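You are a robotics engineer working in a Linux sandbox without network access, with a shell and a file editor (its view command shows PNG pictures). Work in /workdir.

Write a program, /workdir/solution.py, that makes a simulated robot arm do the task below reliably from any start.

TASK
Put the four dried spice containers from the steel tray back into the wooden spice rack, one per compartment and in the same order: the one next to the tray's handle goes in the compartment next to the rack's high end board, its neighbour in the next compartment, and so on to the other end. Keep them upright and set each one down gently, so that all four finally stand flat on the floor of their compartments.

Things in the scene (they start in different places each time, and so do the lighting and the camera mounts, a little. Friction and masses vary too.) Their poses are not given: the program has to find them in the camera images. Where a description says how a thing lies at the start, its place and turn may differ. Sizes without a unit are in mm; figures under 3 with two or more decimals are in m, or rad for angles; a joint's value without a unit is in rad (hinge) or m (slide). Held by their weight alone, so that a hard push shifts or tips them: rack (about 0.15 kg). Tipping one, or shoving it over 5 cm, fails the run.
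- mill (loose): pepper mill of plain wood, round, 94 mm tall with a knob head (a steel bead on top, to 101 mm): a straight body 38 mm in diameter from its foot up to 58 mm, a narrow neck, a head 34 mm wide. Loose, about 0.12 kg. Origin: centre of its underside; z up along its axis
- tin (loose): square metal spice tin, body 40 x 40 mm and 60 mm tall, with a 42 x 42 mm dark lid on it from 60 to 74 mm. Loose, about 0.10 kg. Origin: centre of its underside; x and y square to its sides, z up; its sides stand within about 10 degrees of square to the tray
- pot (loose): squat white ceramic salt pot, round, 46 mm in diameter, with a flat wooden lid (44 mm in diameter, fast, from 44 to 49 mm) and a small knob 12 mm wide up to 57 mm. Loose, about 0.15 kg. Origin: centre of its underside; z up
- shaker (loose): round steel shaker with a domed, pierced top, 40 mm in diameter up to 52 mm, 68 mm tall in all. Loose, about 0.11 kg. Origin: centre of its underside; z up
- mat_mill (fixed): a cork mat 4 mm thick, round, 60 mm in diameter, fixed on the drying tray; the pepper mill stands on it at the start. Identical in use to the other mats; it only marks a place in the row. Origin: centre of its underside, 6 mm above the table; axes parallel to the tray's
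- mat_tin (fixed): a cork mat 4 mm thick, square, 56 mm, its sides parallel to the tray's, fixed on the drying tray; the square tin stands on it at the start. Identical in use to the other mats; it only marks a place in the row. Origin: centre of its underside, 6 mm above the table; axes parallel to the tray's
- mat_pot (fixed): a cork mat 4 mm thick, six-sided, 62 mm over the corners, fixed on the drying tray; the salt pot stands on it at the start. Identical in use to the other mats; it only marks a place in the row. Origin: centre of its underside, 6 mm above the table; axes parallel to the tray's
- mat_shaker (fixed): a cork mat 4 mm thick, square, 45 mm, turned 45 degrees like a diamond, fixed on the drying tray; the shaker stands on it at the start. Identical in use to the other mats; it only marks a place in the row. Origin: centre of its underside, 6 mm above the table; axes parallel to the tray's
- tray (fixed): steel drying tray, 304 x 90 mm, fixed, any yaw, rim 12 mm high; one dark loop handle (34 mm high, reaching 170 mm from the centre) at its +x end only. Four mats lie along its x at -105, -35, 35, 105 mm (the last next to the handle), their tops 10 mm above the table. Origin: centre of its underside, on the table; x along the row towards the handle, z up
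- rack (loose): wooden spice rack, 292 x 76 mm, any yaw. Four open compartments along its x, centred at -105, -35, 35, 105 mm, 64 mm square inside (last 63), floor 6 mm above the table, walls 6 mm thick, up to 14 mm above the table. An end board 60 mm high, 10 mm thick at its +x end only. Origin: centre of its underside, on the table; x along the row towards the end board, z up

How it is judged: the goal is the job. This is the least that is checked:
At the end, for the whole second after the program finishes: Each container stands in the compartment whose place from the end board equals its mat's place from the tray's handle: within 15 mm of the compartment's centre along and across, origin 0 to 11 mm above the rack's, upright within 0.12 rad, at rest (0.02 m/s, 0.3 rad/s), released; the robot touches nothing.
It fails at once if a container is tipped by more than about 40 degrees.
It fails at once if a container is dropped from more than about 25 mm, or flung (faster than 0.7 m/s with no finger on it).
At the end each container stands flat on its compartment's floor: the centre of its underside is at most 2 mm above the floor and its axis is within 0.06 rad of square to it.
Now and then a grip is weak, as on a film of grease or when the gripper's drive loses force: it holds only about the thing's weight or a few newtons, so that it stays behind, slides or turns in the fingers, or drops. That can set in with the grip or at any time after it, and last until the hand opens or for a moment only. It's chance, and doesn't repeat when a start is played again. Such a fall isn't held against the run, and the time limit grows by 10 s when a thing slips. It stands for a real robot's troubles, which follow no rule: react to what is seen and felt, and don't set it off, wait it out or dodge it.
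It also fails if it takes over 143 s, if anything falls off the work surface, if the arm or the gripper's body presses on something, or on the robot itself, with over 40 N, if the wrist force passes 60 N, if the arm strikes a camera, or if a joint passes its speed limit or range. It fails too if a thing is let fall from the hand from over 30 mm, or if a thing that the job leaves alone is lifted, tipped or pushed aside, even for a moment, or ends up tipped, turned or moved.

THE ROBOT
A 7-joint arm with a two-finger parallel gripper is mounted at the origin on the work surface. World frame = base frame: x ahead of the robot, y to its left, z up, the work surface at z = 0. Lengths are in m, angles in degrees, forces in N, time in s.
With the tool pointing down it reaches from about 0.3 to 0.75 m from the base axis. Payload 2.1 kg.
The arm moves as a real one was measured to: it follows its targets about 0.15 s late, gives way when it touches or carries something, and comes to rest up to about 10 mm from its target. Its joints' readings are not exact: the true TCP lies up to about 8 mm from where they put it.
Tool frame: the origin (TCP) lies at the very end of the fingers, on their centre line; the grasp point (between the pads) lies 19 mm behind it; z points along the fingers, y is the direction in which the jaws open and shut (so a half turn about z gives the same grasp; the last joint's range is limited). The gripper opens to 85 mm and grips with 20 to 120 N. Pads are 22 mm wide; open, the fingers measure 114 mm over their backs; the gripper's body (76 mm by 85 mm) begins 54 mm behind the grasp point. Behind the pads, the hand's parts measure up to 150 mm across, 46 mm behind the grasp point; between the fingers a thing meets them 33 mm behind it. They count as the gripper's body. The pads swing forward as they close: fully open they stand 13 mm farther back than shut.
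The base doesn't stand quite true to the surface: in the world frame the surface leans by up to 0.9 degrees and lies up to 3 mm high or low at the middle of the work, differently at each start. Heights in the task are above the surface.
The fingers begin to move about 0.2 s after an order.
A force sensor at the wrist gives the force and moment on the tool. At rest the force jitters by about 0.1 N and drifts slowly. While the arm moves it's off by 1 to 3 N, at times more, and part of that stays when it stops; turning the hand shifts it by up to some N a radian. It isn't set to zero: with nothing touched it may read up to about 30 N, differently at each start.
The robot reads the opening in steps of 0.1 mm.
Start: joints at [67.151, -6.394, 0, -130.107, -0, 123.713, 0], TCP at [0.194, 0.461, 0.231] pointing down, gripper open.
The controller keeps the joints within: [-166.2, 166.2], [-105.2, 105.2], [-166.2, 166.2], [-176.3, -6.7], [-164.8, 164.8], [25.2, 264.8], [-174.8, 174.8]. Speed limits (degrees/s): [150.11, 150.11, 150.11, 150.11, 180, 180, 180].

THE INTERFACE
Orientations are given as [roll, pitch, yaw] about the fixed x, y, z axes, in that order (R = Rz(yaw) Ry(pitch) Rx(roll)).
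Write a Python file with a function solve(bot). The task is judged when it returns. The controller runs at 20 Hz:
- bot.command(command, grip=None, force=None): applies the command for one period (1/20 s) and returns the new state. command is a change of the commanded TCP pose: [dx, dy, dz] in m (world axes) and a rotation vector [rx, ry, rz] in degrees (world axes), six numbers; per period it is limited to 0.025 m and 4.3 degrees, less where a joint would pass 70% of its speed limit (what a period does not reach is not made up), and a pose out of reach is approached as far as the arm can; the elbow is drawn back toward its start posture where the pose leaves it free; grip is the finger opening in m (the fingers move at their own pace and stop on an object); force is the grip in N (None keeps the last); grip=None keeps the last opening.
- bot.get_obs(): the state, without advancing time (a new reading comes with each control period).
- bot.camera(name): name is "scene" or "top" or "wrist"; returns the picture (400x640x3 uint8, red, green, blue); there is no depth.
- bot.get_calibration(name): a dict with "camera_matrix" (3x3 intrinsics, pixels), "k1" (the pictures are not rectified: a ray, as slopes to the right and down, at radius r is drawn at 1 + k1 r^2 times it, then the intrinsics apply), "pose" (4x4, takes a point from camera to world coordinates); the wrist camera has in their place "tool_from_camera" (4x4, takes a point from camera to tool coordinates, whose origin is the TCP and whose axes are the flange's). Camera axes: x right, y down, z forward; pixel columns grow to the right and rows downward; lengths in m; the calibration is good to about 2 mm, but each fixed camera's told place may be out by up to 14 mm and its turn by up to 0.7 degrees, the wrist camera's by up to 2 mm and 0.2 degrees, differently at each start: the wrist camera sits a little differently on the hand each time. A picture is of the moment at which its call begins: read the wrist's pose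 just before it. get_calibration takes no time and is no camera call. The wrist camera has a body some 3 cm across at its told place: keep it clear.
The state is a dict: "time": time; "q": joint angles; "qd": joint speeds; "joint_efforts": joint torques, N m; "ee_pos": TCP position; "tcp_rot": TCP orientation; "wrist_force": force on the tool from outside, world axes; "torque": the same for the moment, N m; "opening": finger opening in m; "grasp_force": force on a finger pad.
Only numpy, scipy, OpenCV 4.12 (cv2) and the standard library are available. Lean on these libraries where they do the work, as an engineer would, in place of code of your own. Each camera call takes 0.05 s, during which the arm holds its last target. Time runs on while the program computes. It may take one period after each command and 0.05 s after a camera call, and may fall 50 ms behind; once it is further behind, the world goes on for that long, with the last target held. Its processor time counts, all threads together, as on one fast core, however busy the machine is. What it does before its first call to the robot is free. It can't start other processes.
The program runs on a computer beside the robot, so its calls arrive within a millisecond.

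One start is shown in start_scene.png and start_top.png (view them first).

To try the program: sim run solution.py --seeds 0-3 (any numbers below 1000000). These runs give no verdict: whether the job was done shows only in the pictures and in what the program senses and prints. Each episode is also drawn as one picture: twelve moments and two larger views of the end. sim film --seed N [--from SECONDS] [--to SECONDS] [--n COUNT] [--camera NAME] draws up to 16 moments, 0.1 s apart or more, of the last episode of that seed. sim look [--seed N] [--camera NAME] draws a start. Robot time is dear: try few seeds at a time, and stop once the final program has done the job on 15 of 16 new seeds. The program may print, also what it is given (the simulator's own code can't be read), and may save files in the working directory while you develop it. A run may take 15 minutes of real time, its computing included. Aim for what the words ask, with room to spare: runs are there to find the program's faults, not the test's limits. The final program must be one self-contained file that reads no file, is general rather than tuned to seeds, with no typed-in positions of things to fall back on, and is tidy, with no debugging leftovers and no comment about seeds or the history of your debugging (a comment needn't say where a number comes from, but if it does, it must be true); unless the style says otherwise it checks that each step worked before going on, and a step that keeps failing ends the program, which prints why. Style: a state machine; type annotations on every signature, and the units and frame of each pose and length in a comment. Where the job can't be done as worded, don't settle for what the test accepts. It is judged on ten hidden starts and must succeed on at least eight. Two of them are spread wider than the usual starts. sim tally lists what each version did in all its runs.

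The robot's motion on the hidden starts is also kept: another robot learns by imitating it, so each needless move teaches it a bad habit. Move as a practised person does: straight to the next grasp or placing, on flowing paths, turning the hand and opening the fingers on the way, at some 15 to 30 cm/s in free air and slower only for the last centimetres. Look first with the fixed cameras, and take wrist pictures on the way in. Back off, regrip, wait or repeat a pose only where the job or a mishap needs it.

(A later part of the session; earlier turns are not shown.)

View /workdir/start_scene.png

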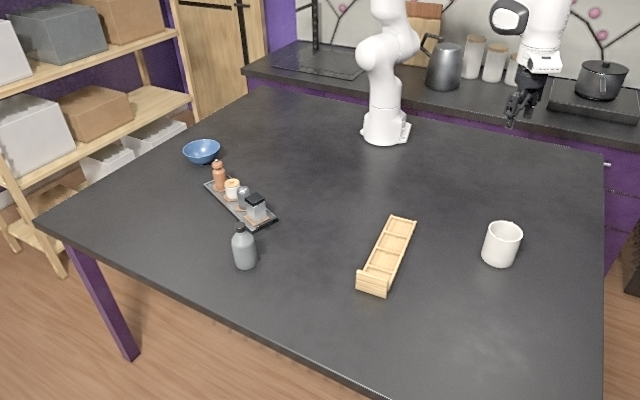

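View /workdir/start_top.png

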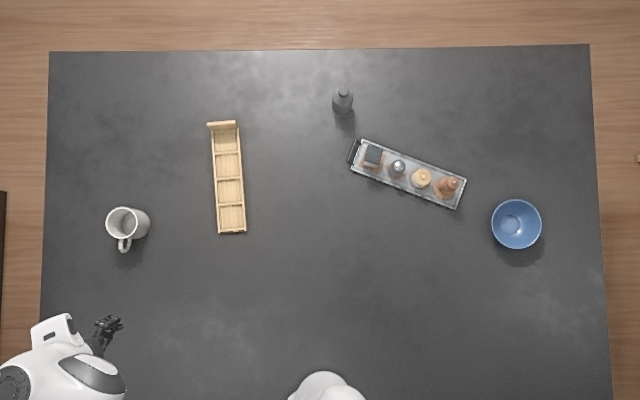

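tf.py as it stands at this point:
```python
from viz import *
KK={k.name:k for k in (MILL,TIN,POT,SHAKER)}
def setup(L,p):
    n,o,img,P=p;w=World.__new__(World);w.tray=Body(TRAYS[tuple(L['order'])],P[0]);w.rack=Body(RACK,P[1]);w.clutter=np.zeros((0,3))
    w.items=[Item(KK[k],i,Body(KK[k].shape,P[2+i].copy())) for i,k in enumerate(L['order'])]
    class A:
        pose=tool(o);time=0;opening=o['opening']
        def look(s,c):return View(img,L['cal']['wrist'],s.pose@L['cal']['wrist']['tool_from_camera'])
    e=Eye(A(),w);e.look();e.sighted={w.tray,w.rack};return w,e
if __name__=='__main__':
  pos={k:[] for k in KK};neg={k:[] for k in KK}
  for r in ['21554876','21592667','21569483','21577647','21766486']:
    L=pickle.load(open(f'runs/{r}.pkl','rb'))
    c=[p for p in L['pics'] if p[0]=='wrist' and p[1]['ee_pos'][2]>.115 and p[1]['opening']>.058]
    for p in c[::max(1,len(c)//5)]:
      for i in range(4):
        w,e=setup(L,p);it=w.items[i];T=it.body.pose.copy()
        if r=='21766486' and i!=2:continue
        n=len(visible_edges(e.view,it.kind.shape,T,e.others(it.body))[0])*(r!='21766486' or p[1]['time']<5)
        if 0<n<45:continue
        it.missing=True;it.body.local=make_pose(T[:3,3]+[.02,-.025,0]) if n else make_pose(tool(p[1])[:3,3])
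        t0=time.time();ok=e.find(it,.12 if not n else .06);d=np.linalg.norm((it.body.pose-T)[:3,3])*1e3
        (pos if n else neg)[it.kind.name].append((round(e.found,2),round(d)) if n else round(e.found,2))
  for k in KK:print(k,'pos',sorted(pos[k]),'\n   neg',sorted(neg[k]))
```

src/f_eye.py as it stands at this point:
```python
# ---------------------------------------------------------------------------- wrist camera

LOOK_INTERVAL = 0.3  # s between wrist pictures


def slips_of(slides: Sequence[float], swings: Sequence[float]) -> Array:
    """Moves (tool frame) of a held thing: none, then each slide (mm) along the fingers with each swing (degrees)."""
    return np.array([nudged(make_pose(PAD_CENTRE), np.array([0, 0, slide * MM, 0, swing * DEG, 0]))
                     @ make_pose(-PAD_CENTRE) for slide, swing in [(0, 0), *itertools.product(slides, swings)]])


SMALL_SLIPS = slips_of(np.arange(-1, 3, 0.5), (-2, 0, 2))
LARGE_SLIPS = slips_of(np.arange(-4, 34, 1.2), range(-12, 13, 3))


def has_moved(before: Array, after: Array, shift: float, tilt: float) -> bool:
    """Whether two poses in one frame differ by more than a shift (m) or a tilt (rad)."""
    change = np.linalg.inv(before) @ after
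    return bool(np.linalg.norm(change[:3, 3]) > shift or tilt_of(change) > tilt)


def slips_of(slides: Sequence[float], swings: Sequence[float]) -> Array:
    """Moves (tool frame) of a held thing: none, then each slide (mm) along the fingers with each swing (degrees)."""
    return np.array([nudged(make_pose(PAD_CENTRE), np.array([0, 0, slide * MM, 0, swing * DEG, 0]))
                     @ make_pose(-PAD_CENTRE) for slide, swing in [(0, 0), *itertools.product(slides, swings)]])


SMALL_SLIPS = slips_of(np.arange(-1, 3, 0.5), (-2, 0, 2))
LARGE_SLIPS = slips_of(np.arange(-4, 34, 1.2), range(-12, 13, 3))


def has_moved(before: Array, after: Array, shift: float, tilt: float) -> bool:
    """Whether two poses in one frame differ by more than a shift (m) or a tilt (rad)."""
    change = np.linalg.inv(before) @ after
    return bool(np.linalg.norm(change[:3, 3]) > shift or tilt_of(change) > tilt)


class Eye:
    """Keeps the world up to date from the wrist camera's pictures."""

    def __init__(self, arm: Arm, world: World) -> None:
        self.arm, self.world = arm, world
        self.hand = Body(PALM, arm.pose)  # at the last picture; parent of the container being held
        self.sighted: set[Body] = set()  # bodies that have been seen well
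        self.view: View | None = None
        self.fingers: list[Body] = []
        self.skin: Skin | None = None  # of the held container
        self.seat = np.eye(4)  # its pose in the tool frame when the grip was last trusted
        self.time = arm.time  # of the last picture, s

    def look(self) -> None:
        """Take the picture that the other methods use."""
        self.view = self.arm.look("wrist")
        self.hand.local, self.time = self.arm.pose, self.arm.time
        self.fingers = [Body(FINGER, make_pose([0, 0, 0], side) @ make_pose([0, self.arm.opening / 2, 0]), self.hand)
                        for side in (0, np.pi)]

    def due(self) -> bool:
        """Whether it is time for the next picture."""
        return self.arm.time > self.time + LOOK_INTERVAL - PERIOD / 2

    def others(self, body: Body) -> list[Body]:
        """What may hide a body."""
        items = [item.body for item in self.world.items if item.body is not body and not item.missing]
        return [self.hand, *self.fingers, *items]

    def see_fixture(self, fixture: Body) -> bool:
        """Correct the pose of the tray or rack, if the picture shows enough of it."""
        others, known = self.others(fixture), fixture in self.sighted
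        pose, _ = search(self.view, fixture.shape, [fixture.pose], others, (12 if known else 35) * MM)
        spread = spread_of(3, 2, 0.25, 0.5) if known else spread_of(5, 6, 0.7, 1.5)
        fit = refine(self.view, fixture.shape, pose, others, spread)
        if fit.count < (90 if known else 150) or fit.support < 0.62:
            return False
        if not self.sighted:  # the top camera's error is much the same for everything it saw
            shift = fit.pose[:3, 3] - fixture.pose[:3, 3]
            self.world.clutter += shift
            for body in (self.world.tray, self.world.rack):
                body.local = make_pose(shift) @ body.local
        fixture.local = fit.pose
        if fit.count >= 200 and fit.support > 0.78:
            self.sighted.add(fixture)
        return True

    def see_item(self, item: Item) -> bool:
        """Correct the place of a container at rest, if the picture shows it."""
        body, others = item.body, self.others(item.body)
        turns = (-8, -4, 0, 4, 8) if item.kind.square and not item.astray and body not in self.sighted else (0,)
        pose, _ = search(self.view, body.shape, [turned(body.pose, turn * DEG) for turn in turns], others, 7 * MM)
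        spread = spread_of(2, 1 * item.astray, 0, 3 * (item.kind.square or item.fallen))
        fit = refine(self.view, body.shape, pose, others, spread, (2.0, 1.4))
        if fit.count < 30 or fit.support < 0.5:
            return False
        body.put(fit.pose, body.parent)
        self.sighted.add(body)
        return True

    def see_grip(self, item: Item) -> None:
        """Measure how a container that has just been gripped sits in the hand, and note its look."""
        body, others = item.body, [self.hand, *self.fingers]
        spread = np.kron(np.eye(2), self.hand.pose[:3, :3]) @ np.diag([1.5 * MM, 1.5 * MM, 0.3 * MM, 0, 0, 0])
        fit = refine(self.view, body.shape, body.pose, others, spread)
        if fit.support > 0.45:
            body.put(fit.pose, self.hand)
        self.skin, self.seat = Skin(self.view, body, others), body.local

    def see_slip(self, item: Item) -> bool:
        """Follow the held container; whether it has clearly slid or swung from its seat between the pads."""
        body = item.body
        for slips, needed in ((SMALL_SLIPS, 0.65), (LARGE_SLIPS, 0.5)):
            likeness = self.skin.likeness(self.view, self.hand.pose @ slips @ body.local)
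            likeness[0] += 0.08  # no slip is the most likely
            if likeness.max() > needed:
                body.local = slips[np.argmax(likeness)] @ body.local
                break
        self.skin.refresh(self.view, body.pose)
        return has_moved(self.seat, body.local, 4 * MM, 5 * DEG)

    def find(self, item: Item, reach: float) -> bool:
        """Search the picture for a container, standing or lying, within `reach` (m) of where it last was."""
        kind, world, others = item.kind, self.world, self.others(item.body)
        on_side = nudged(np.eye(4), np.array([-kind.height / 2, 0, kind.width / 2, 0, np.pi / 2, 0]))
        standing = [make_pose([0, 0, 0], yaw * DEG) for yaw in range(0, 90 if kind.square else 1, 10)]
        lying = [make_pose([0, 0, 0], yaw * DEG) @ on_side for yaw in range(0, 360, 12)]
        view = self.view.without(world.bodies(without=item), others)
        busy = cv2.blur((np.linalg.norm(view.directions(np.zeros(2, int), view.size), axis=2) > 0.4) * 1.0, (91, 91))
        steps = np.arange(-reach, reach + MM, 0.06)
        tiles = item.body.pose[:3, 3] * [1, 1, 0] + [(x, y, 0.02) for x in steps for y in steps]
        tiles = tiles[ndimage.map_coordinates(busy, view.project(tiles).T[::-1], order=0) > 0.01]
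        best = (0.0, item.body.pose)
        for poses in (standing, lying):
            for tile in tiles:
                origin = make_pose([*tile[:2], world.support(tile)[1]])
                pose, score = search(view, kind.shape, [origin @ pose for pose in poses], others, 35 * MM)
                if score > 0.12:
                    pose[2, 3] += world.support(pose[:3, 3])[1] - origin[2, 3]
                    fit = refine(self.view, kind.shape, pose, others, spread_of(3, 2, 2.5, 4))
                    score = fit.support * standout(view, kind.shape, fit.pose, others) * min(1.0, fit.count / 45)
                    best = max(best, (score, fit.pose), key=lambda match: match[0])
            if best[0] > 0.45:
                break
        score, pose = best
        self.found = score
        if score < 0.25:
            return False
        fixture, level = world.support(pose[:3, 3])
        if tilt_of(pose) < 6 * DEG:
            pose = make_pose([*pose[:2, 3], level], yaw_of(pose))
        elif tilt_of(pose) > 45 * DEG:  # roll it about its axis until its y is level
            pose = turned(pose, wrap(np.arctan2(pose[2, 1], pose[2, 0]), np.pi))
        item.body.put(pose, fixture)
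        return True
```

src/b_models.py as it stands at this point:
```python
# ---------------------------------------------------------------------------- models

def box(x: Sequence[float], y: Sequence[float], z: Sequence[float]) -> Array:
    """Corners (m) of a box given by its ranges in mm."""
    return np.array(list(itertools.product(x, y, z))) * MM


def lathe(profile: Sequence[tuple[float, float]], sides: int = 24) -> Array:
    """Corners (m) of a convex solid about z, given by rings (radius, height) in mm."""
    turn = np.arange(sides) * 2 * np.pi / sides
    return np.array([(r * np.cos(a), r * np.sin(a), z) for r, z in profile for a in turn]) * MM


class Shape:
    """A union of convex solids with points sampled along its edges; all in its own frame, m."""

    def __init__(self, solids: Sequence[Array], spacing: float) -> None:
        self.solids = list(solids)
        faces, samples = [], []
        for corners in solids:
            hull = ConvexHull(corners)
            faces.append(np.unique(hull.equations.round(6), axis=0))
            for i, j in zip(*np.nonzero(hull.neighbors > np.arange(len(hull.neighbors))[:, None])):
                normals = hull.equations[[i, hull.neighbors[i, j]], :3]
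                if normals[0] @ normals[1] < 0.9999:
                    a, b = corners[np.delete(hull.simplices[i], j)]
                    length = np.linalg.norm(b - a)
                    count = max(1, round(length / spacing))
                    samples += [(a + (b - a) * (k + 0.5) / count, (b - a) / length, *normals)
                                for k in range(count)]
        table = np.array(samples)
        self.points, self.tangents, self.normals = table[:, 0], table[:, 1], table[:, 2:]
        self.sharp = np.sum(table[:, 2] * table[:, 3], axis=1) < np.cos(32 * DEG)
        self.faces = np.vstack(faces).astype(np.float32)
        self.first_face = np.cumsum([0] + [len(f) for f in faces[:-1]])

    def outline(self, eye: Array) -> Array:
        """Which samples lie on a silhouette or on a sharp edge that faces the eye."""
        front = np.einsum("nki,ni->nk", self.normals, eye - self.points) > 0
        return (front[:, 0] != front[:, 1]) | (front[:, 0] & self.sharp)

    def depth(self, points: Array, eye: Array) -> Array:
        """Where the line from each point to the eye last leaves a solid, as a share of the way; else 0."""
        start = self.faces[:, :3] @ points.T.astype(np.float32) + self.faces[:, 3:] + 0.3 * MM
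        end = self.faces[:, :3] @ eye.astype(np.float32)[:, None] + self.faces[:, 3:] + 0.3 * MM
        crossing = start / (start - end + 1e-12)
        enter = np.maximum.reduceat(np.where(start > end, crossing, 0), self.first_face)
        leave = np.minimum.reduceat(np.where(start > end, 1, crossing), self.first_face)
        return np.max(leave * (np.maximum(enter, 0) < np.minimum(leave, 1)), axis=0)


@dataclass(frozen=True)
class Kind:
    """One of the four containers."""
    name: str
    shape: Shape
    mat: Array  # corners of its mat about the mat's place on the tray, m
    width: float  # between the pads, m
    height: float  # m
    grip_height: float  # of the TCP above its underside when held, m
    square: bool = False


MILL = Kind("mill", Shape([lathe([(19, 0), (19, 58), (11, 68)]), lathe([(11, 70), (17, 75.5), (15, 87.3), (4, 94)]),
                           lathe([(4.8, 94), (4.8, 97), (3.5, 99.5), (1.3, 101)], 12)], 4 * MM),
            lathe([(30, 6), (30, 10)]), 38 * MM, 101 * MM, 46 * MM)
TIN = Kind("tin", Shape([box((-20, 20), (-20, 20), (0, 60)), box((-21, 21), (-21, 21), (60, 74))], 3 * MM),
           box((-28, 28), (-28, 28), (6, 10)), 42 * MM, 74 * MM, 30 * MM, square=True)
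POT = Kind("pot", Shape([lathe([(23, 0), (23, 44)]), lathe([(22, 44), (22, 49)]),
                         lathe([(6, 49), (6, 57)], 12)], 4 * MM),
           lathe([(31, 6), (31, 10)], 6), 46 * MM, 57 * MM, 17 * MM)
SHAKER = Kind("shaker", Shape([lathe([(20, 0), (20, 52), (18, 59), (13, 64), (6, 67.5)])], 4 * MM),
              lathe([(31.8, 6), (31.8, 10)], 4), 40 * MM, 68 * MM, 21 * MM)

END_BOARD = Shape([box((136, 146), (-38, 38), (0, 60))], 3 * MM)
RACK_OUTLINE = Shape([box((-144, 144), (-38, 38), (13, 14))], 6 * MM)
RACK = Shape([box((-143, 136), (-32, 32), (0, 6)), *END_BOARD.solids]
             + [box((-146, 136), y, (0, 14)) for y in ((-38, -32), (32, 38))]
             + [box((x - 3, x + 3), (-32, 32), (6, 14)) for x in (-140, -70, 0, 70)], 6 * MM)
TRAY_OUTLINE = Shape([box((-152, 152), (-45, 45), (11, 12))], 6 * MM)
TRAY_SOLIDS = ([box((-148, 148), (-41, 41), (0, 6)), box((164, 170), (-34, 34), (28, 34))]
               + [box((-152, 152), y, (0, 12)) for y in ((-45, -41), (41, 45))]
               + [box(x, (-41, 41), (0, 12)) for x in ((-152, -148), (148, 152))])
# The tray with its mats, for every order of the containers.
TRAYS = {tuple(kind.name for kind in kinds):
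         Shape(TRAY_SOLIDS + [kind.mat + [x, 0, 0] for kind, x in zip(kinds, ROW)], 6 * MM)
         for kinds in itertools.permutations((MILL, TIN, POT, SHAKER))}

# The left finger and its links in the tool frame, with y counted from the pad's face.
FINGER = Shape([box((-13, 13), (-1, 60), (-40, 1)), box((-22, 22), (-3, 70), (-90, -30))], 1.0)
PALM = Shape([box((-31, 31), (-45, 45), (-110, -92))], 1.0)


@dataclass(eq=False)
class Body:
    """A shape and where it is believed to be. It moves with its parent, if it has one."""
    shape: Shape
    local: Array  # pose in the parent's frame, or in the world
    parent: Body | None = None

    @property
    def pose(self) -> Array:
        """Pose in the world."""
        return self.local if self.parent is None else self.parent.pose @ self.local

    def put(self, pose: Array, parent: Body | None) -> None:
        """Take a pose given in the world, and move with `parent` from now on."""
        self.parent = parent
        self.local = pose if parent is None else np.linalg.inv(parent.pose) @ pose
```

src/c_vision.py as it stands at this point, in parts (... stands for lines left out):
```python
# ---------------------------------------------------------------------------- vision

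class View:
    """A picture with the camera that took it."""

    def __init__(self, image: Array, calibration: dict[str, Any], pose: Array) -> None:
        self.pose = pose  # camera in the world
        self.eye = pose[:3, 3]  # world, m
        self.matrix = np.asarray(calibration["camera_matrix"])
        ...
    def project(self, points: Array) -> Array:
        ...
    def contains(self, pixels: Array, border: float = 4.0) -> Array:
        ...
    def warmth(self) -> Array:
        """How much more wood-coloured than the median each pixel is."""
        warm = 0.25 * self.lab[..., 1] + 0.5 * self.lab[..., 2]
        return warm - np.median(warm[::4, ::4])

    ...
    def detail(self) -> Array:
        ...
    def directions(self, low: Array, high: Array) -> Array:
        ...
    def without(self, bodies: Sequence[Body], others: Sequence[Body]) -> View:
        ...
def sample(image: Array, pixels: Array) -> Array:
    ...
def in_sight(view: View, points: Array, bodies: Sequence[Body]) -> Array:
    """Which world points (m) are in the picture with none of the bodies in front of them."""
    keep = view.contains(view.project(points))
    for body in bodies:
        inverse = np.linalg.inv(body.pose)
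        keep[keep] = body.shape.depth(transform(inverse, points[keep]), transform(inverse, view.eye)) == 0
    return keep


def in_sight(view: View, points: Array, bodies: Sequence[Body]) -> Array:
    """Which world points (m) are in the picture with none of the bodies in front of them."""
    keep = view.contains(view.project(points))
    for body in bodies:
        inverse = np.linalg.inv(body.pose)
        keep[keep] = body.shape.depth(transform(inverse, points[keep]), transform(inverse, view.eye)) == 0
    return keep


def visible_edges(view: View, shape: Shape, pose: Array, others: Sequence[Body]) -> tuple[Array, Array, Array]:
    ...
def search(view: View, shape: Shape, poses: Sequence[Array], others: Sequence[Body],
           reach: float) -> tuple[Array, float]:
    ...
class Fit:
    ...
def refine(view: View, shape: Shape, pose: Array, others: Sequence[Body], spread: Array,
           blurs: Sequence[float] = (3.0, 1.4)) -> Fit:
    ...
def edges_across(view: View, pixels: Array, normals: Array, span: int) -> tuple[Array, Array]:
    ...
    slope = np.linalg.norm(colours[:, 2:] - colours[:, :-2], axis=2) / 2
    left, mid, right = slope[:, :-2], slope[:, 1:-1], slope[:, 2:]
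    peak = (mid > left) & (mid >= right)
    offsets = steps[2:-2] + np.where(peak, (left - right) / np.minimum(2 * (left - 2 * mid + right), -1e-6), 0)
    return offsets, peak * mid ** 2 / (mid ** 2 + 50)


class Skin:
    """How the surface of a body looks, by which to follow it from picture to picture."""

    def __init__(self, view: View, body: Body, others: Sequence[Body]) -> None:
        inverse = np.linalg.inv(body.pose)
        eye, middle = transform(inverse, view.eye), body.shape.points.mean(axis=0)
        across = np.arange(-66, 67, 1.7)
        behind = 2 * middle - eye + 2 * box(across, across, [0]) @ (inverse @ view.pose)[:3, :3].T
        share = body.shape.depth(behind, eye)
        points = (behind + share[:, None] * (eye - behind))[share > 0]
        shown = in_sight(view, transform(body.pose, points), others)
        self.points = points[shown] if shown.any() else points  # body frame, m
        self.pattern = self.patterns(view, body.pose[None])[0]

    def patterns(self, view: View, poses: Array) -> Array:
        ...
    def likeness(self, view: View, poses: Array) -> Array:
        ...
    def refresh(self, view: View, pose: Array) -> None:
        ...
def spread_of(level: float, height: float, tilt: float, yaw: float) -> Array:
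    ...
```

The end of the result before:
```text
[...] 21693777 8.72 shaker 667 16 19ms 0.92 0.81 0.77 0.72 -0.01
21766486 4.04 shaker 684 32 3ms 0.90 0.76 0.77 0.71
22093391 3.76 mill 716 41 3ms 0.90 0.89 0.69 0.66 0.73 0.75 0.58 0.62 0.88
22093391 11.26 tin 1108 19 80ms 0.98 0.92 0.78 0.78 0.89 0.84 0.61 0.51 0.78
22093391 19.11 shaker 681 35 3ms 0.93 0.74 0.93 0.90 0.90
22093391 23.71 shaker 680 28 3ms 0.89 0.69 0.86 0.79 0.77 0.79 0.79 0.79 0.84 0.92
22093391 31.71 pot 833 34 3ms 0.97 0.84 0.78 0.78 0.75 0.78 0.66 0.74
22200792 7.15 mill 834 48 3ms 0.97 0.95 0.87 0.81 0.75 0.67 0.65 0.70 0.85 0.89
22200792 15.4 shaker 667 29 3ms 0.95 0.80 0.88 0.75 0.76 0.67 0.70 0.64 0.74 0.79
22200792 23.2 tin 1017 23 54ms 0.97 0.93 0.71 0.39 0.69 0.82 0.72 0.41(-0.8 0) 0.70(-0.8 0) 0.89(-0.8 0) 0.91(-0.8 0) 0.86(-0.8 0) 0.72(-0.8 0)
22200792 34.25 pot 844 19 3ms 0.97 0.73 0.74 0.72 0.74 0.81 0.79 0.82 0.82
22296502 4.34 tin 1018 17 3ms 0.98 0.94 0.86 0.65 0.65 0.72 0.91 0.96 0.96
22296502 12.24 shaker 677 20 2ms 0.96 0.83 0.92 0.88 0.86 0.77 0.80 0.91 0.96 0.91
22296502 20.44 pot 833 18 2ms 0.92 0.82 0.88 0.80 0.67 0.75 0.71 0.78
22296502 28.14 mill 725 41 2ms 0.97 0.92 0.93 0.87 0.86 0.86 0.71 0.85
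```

```bash
cd /workdir && cat > tf2.py <<'E'
from tf import *
import multiprocessing as mp
def job(a):
    r,t,i=a;L=pickle.load(open(f'runs/{r}.pkl','rb'));p=min(L['pics'],key=lambda p:abs(p[1]['time']-t)+9*(p[0]!='wrist'))
    w,e=setup(L,p);it=w.items[i];T=it.body.pose.copy()
    n=len(visible_edges(e.view,it.kind.shape,T,e.others(it.body))[0])*(r!='21766486' or p[1]['time']<5)
    if 0<n<45:return None
    it.missing=True;it.body.local=make_pose(T[:3,3]+[.02,-.025,0]) if n else make_pose(tool(p[1])[:3,3])
    e.find(it,.12 if not n else .06);d=np.linalg.norm((e.fpose-T)[:3,3])*1e3
    im=cv2.resize(draw(p[2],e.view,[Body(it.kind.shape,e.fpose)],z=1),(480,300));cv2.putText(im,'%s %.2f d%d %s %.1f'%(it.kind.name,e.found,d,r,t),(5,20),0,.6,(0,255,0),2)
    return n>0,it.kind.name,round(e.found,2),round(d),im
if __name__=='__main__':
  J=[]
  for r in ['21554876','21592667','21569483','21577647','21766486','22093391','22200792','22296502']:
    L=pickle.load(open(f'runs/{r}.pkl','rb'))
    c=[p for p in L['pics'] if p[0]=='wrist' and p[1]['ee_pos'][2]>.115 and p[1]['opening']>.058]
    J+=[(r,p[1]['time'],i) for p in c[::max(1,len(c)//4)] for i in range(4) if r!='21766486' or i==2]
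  R=[x for x in mp.Pool().map(job,J) if x]
  for k in KK:print(k,'pos',sorted(x[2:4] for x in R if x[0] and x[1]==k),'\n   neg',sorted(x[2] for x in R if not x[0] and x[1]==k))
  bad=sorted([x for x in R if not x[0] or x[3]>15],key=lambda x:-x[2])[:16]
  cv2.imwrite('m.png',np.vstack([np.hstack([x[4] for x in bad[i:i+4]]) for i in range(0,16,4)]))
E
sed -i 's/        self.found = score/        self.found, self.fpose = score, pose/' src/f_eye.py; nproc; export OMP_NUM_THREADS=1 OPENBLAS_NUM_THREADS=1; time python3 tf2.py
```

View /workdir/m.png

```text
4
mill pos [(0.24, 8), (0.26, 23), (0.27, 72), (0.31, 5), (0.36, 2), (0.38, 3), (0.4, 3), (0.4, 9), (0.44, 18), (0.45, 5), (0.45, 13), (0.45, 21), (0.48, 1), (0.49, 8), (0.5, 2), (0.52, 1), (0.53, 2), (0.59, 6), (0.6, 1)] 
   neg [0.0, 0.06, 0.09, 0.12, 0.13, 0.16, 0.17, 0.24, 0.25, 0.27, 0.3, 0.5]
tin pos [(0.25, 43), (0.27, 4), (0.27, 21), (0.3, 3), (0.31, 73), (0.31, 81), (0.36, 4), (0.42, 4), (0.43, 21), (0.43, 54), (0.44, 3), (0.45, 2), (0.45, 4), (0.47, 7), (0.47, 28), (0.49, 4), (0.49, 30), (0.5, 10), (0.53, 11), (0.54, 2), (0.6, 41), (0.62, 25), (0.65, 7)] 
   neg [0.17, 0.21, 0.22, 0.26, 0.31, 0.34, 0.35, 0.39, 0.62]
pot pos [(0.26, 4), (0.35, 8), (0.49, 5), (0.5, 3), (0.51, 3), (0.51, 7), (0.52, 3), (0.52, 3), (0.53, 2), (0.54, 8), (0.55, 11), (0.57, 4), (0.59, 5), (0.61, 2), (0.64, 37), (0.65, 2)] 
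   neg [0.13, 0.16, 0.16, 0.22, 0.23, 0.25, 0.26, 0.26, 0.26, 0.27, 0.31, 0.37, 0.46, 0.53, 0.58]
shaker pos [(0.38, 44), (0.42, 3), (0.42, 9), (0.52, 88)] 
   neg [0.13, 0.23, 0.25, 0.25, 0.26, 0.27, 0.27, 0.28, 0.29, 0.3, 0.31, 0.33, 0.33, 0.35, 0.35, 0.37, 0.38, 0.44, 0.47]

real	0m40.560s
user	1m56.192s
sys	0m4.309s
```

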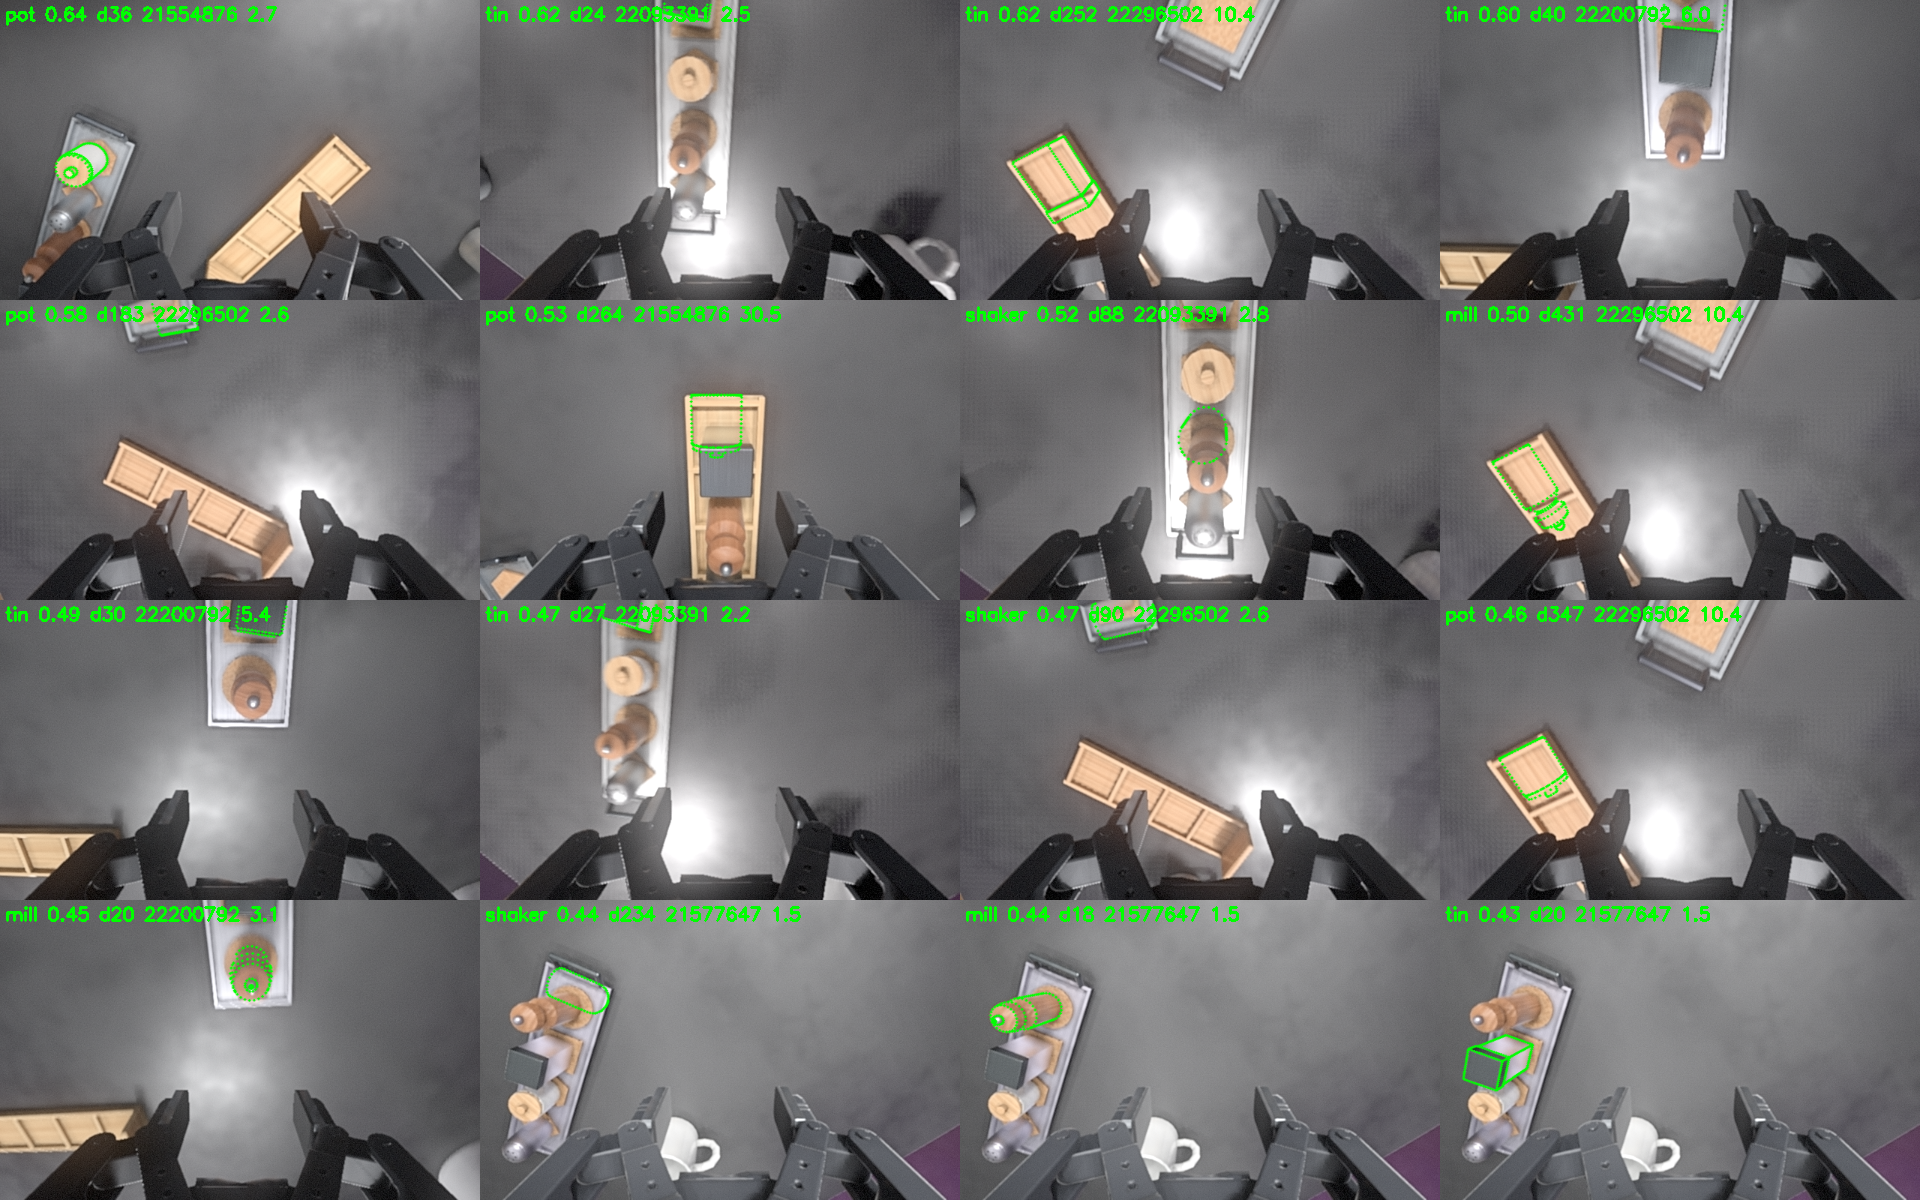

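```bash
cd /workdir && python3 - <<'E'
p='src/b_models.py';s=open(p).read()
s=s.replace("    square: bool = False\n","    wooden: tuple[float, float] = (0.0, 0.0)  # heights between which it is of wood, m\n    square: bool = False\n")
s=s.replace("38 * MM, 101 * MM, 46 * MM)","38 * MM, 101 * MM, 46 * MM, wooden=(0.0, 94 * MM))")
s=s.replace("46 * MM, 57 * MM, 17 * MM)","46 * MM, 57 * MM, 17 * MM, wooden=(44 * MM, 57 * MM))")
open(p,'w').write(s)
p='src/c_vision.py';s=open(p).read()
old=s[s.index('        inverse = np.linalg.inv(body.pose)\n        eye, middle'):s.index('        self.points = points[shown]')]
s=s.replace(old,'        points, shown = surface(view, body, others, 1.7)\n')
s=s.replace('class Skin:','''def surface(view: View, body: Body, others: Sequence[Body], spacing: float) -> tuple[Array, Array]:
    """Points (body frame, m), `spacing` mm apart, on the side of a container that faces the eye; which of them show."""
    inverse = np.linalg.inv(body.pose)
    eye, middle = transform(inverse, view.eye), body.shape.points.mean(axis=0)
    across = np.arange(-66, 67, spacing)
    behind = 2 * middle - eye + 2 * box(across, across, [0]) @ (inverse @ view.pose)[:3, :3].T
    share = body.shape.depth(behind, eye)
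    points = (behind + share[:, None] * (eye - behind))[share > 0]
    return points, in_sight(view, transform(body.pose, points), others)


def colour_match(view: View, kind: Kind, pose: Array, others: Sequence[Body]) -> float:
    """How well (0 to 1) a container at a world pose is in view and wood-coloured just where it should be."""
    points, shown = surface(view, Body(kind.shape, pose), others, 5.0)
    if not shown.any():
        return 0.0
    points = points[shown]
    warm = sample(view.lab, view.project(transform(pose, points))[None])[0] @ WARM - 256 * WARM.sum() > 14
    wooden = (points[:, 2] > kind.wooden[0]) & (points[:, 2] < kind.wooden[1])
    return float(np.mean(warm == wooden) * min(1.0, shown.mean() / 0.7))


class Skin:''')
s=s.replace("warm = 0.25 * self.lab[..., 1] + 0.5 * self.lab[..., 2]","warm = self.lab @ WARM")
s=s.replace("class View:","WARM = np.array([0.0, 0.25, 0.5], np.float32)  # the direction of wood's colour in `View.lab`, where grey is at 256\n\n\nclass View:")
open(p,'w').write(s)
p='src/f_eye.py';s=open(p).read()
s=s.replace("score = fit.support * standout(view, kind.shape, fit.pose, others) * min(1.0, fit.count / 45)","""score = (fit.support * min(1.0, fit.count / 45) * standout(view, kind.shape, fit.pose, others)
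                             * colour_match(view, kind, fit.pose, others))""")
s=s.replace("        best = (0.0, item.body.pose)\n","""        clutter = world.heights([]) > world.table_height(MAP_POINTS) + 20 * MM
        best = (0.0, item.body.pose)
""").replace("if score > 0.12:","if score > 0.12 and not clutter[map_cells(pose[:3, 3])]:")
s=s.replace("if fit.count < (90 if known else 150) or fit.support < 0.62:","if fit.count < 90 or fit.support < (0.62 if known or fit.count >= 150 else 0.74):")
open(p,'w').write(s)
E
sed -i 's/    w,e=setup(L,p);it=w.items\[i\];T=/    w,e=setup(L,p);it=w.items[i];e.sighted={0}\n    for b in w.bodies()[2:]:b.put(b.pose,w.support(b.pose[:3,3])[0])\n    e.see_fixture(w.tray);e.see_fixture(w.rack);T=/' tf2.py;  export OMP_NUM_THREADS=1 OPENBLAS_NUM_THREADS=1; time python3 tf2.py
```

View /workdir/m.png

```text
mill pos [(0.0, 403), (0.0, 404), (0.0, 521), (0.0, 525), (0.0, 568), (0.0, 569), (0.0, 569), (0.0, 569), (0.0, 640), (0.0, 643), (0.0, 643), (0.0, 655), (0.0, 656), (0.0, 662), (0.0, 662), (0.0, 663), (0.0, 663), (0.0, 681), (0.0, 787)] 
   neg [0.0, 0.0, 0.0, 0.0, 0.0, 0.0, 0.0, 0.0, 0.0, 0.0, 0.0, 0.09]
tin pos [(0.0, 378), (0.0, 379), (0.0, 379), (0.0, 381), (0.0, 536), (0.0, 537), (0.0, 539), (0.0, 545), (0.0, 592), (0.0, 593), (0.0, 593), (0.0, 593), (0.0, 594), (0.0, 595), (0.0, 595), (0.0, 614), (0.0, 614), (0.0, 616), (0.0, 617), (0.0, 643), (0.0, 644), (0.0, 645), (0.0, 799)] 
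   neg [0.0, 0.0, 0.0, 0.0, 0.0, 0.0, 0.0, 0.0, 0.0, 0.0]
pot pos [(0.0, 378), (0.0, 406), (0.0, 490), (0.0, 491), (0.0, 578), (0.0, 578), (0.0, 579), (0.0, 579), (0.0, 579), (0.0, 596), (0.0, 597), (0.0, 633), (0.0, 671), (0.0, 673), (0.0, 773), (0.0, 899)] 
   neg [0.0, 0.0, 0.0, 0.0, 0.0, 0.0, 0.0, 0.0, 0.0, 0.0, 0.0, 0.0, 0.0, 0.02, 0.11]
shaker pos [(0.0, 508), (0.0, 510), (0.0, 531), (0.0, 563), (0.0, 564), (0.0, 636)] 
   neg [0.0, 0.0, 0.0, 0.0, 0.0, 0.0, 0.0, 0.0, 0.0, 0.0, 0.0, 0.0, 0.0, 0.0, 0.0, 0.0, 0.0, 0.01, 0.05]

real	0m11.904s
user	0m21.081s
sys	0m4.444s
```

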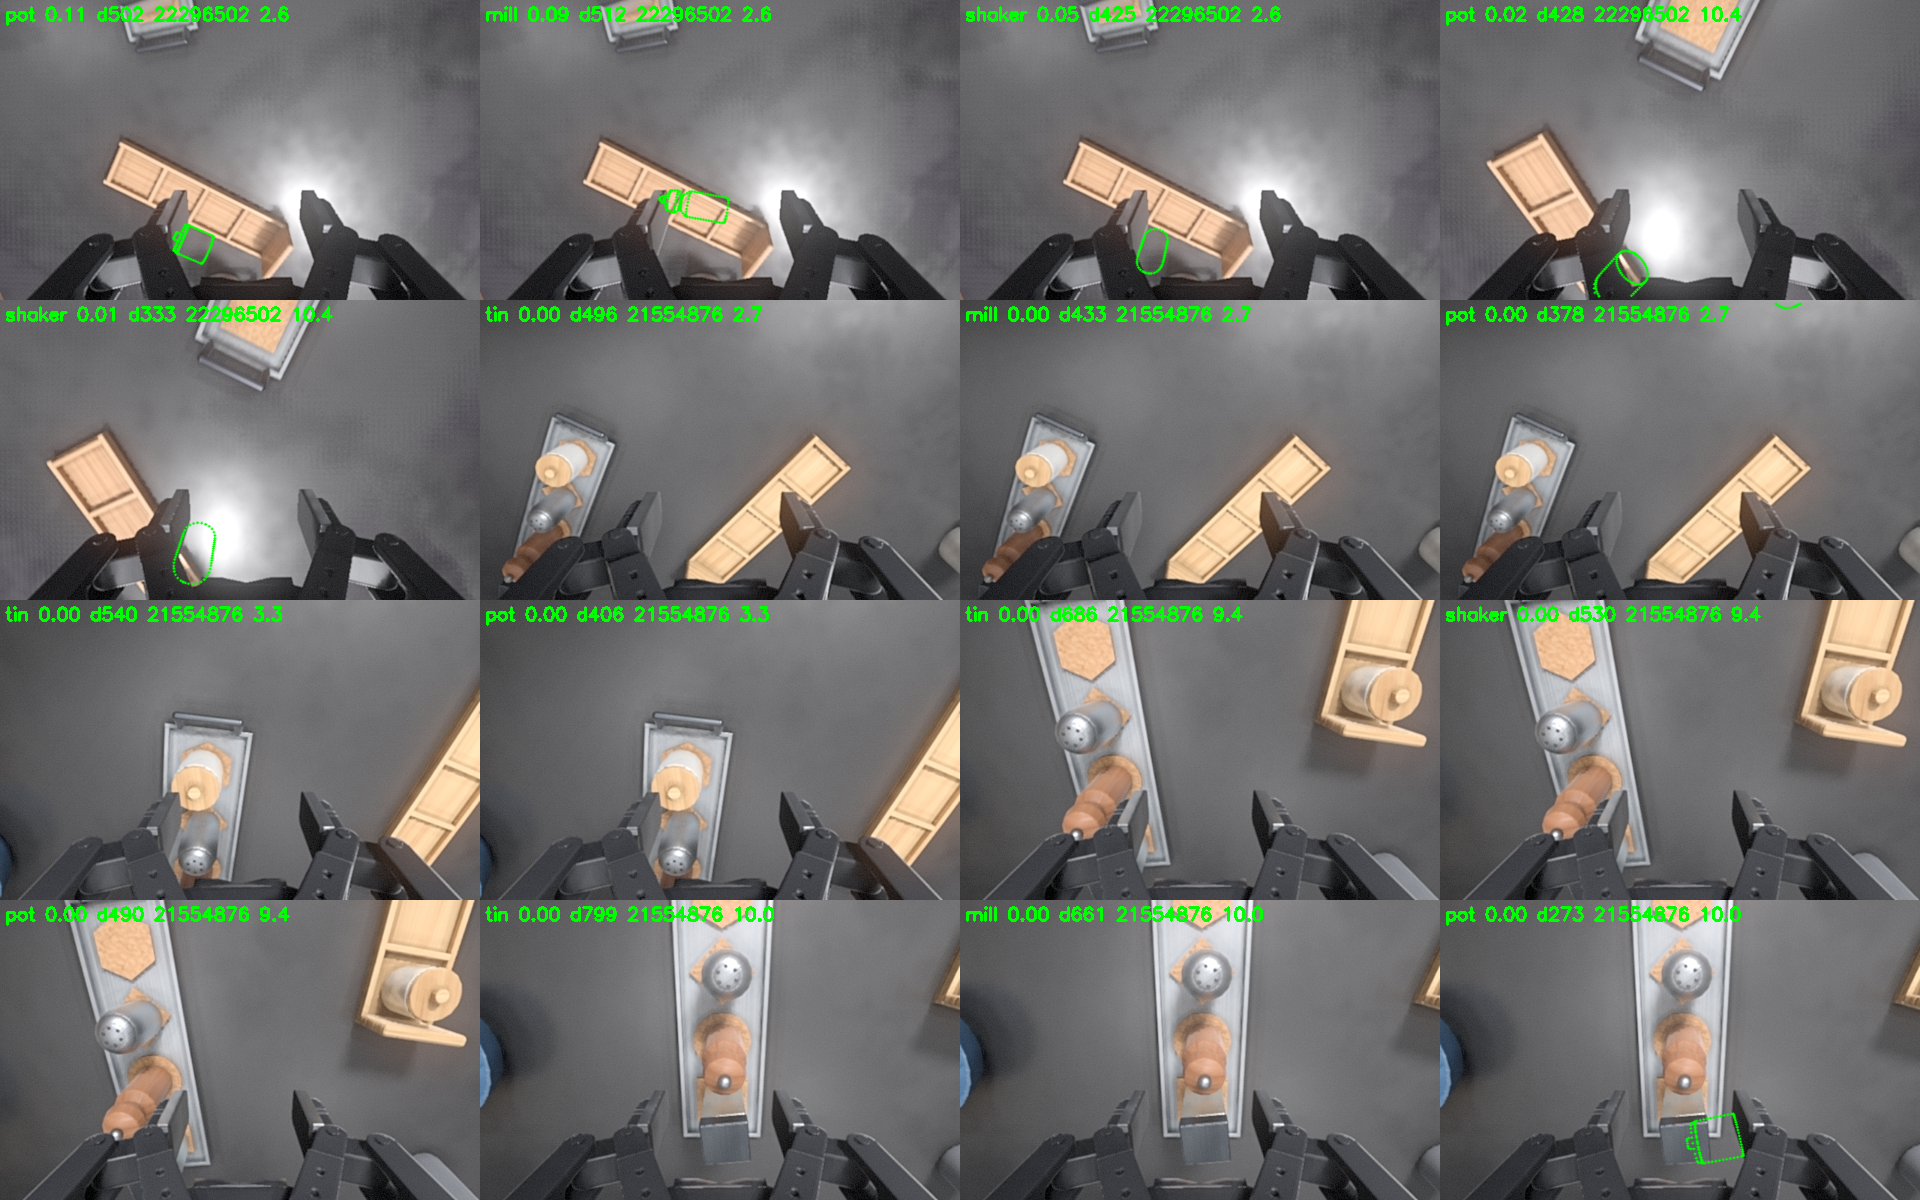

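```bash
cd /workdir && sed -i 's/    it.missing=True;it.body.local=/    it.missing=True;it.body.parent=None;it.body.local=/' tf2.py;  export OMP_NUM_THREADS=1 OPENBLAS_NUM_THREADS=1; time python3 tf2.py
```

View /workdir/m.png

```text
mill pos [(0.09, 7), (0.15, 10), (0.18, 48), (0.29, 3), (0.31, 3), (0.32, 6), (0.34, 4), (0.38, 2), (0.38, 6), (0.42, 2), (0.42, 3), (0.42, 4), (0.43, 5), (0.44, 1), (0.46, 2), (0.47, 2), (0.47, 4), (0.56, 1), (0.56, 2)] 
   neg [0.0, 0.0, 0.01, 0.01, 0.03, 0.04, 0.04, 0.06, 0.09, 0.15, 0.15, 0.22]
tin pos [(0.12, 23), (0.12, 97), (0.2, 58), (0.21, 21), (0.21, 70), (0.22, 92), (0.23, 58), (0.25, 6), (0.26, 7), (0.27, 4), (0.28, 31), (0.31, 54), (0.33, 4), (0.34, 4), (0.37, 3), (0.39, 4), (0.43, 5), (0.45, 5), (0.45, 6), (0.47, 7), (0.52, 4), (0.59, 6), (0.62, 67)] 
   neg [0.0, 0.06, 0.07, 0.11, 0.13, 0.15, 0.15, 0.16, 0.17, 0.21]
pot pos [(0.13, 4), (0.34, 8), (0.43, 2), (0.44, 8), (0.45, 4), (0.47, 4), (0.48, 4), (0.48, 8), (0.52, 3), (0.52, 4), (0.52, 5), (0.53, 4), (0.57, 2), (0.61, 3), (0.63, 37), (0.64, 3)] 
   neg [0.0, 0.04, 0.06, 0.07, 0.07, 0.07, 0.08, 0.08, 0.09, 0.09, 0.11, 0.13, 0.16, 0.19, 0.33]
shaker pos [(0.14, 82), (0.28, 51), (0.38, 3), (0.41, 3), (0.5, 6), (0.61, 1)] 
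   neg [0.05, 0.05, 0.06, 0.08, 0.12, 0.14, 0.15, 0.15, 0.15, 0.16, 0.18, 0.19, 0.19, 0.21, 0.23, 0.29, 0.31, 0.32, 0.34]

real	0m49.220s
user	2m29.138s
sys	0m3.836s
```

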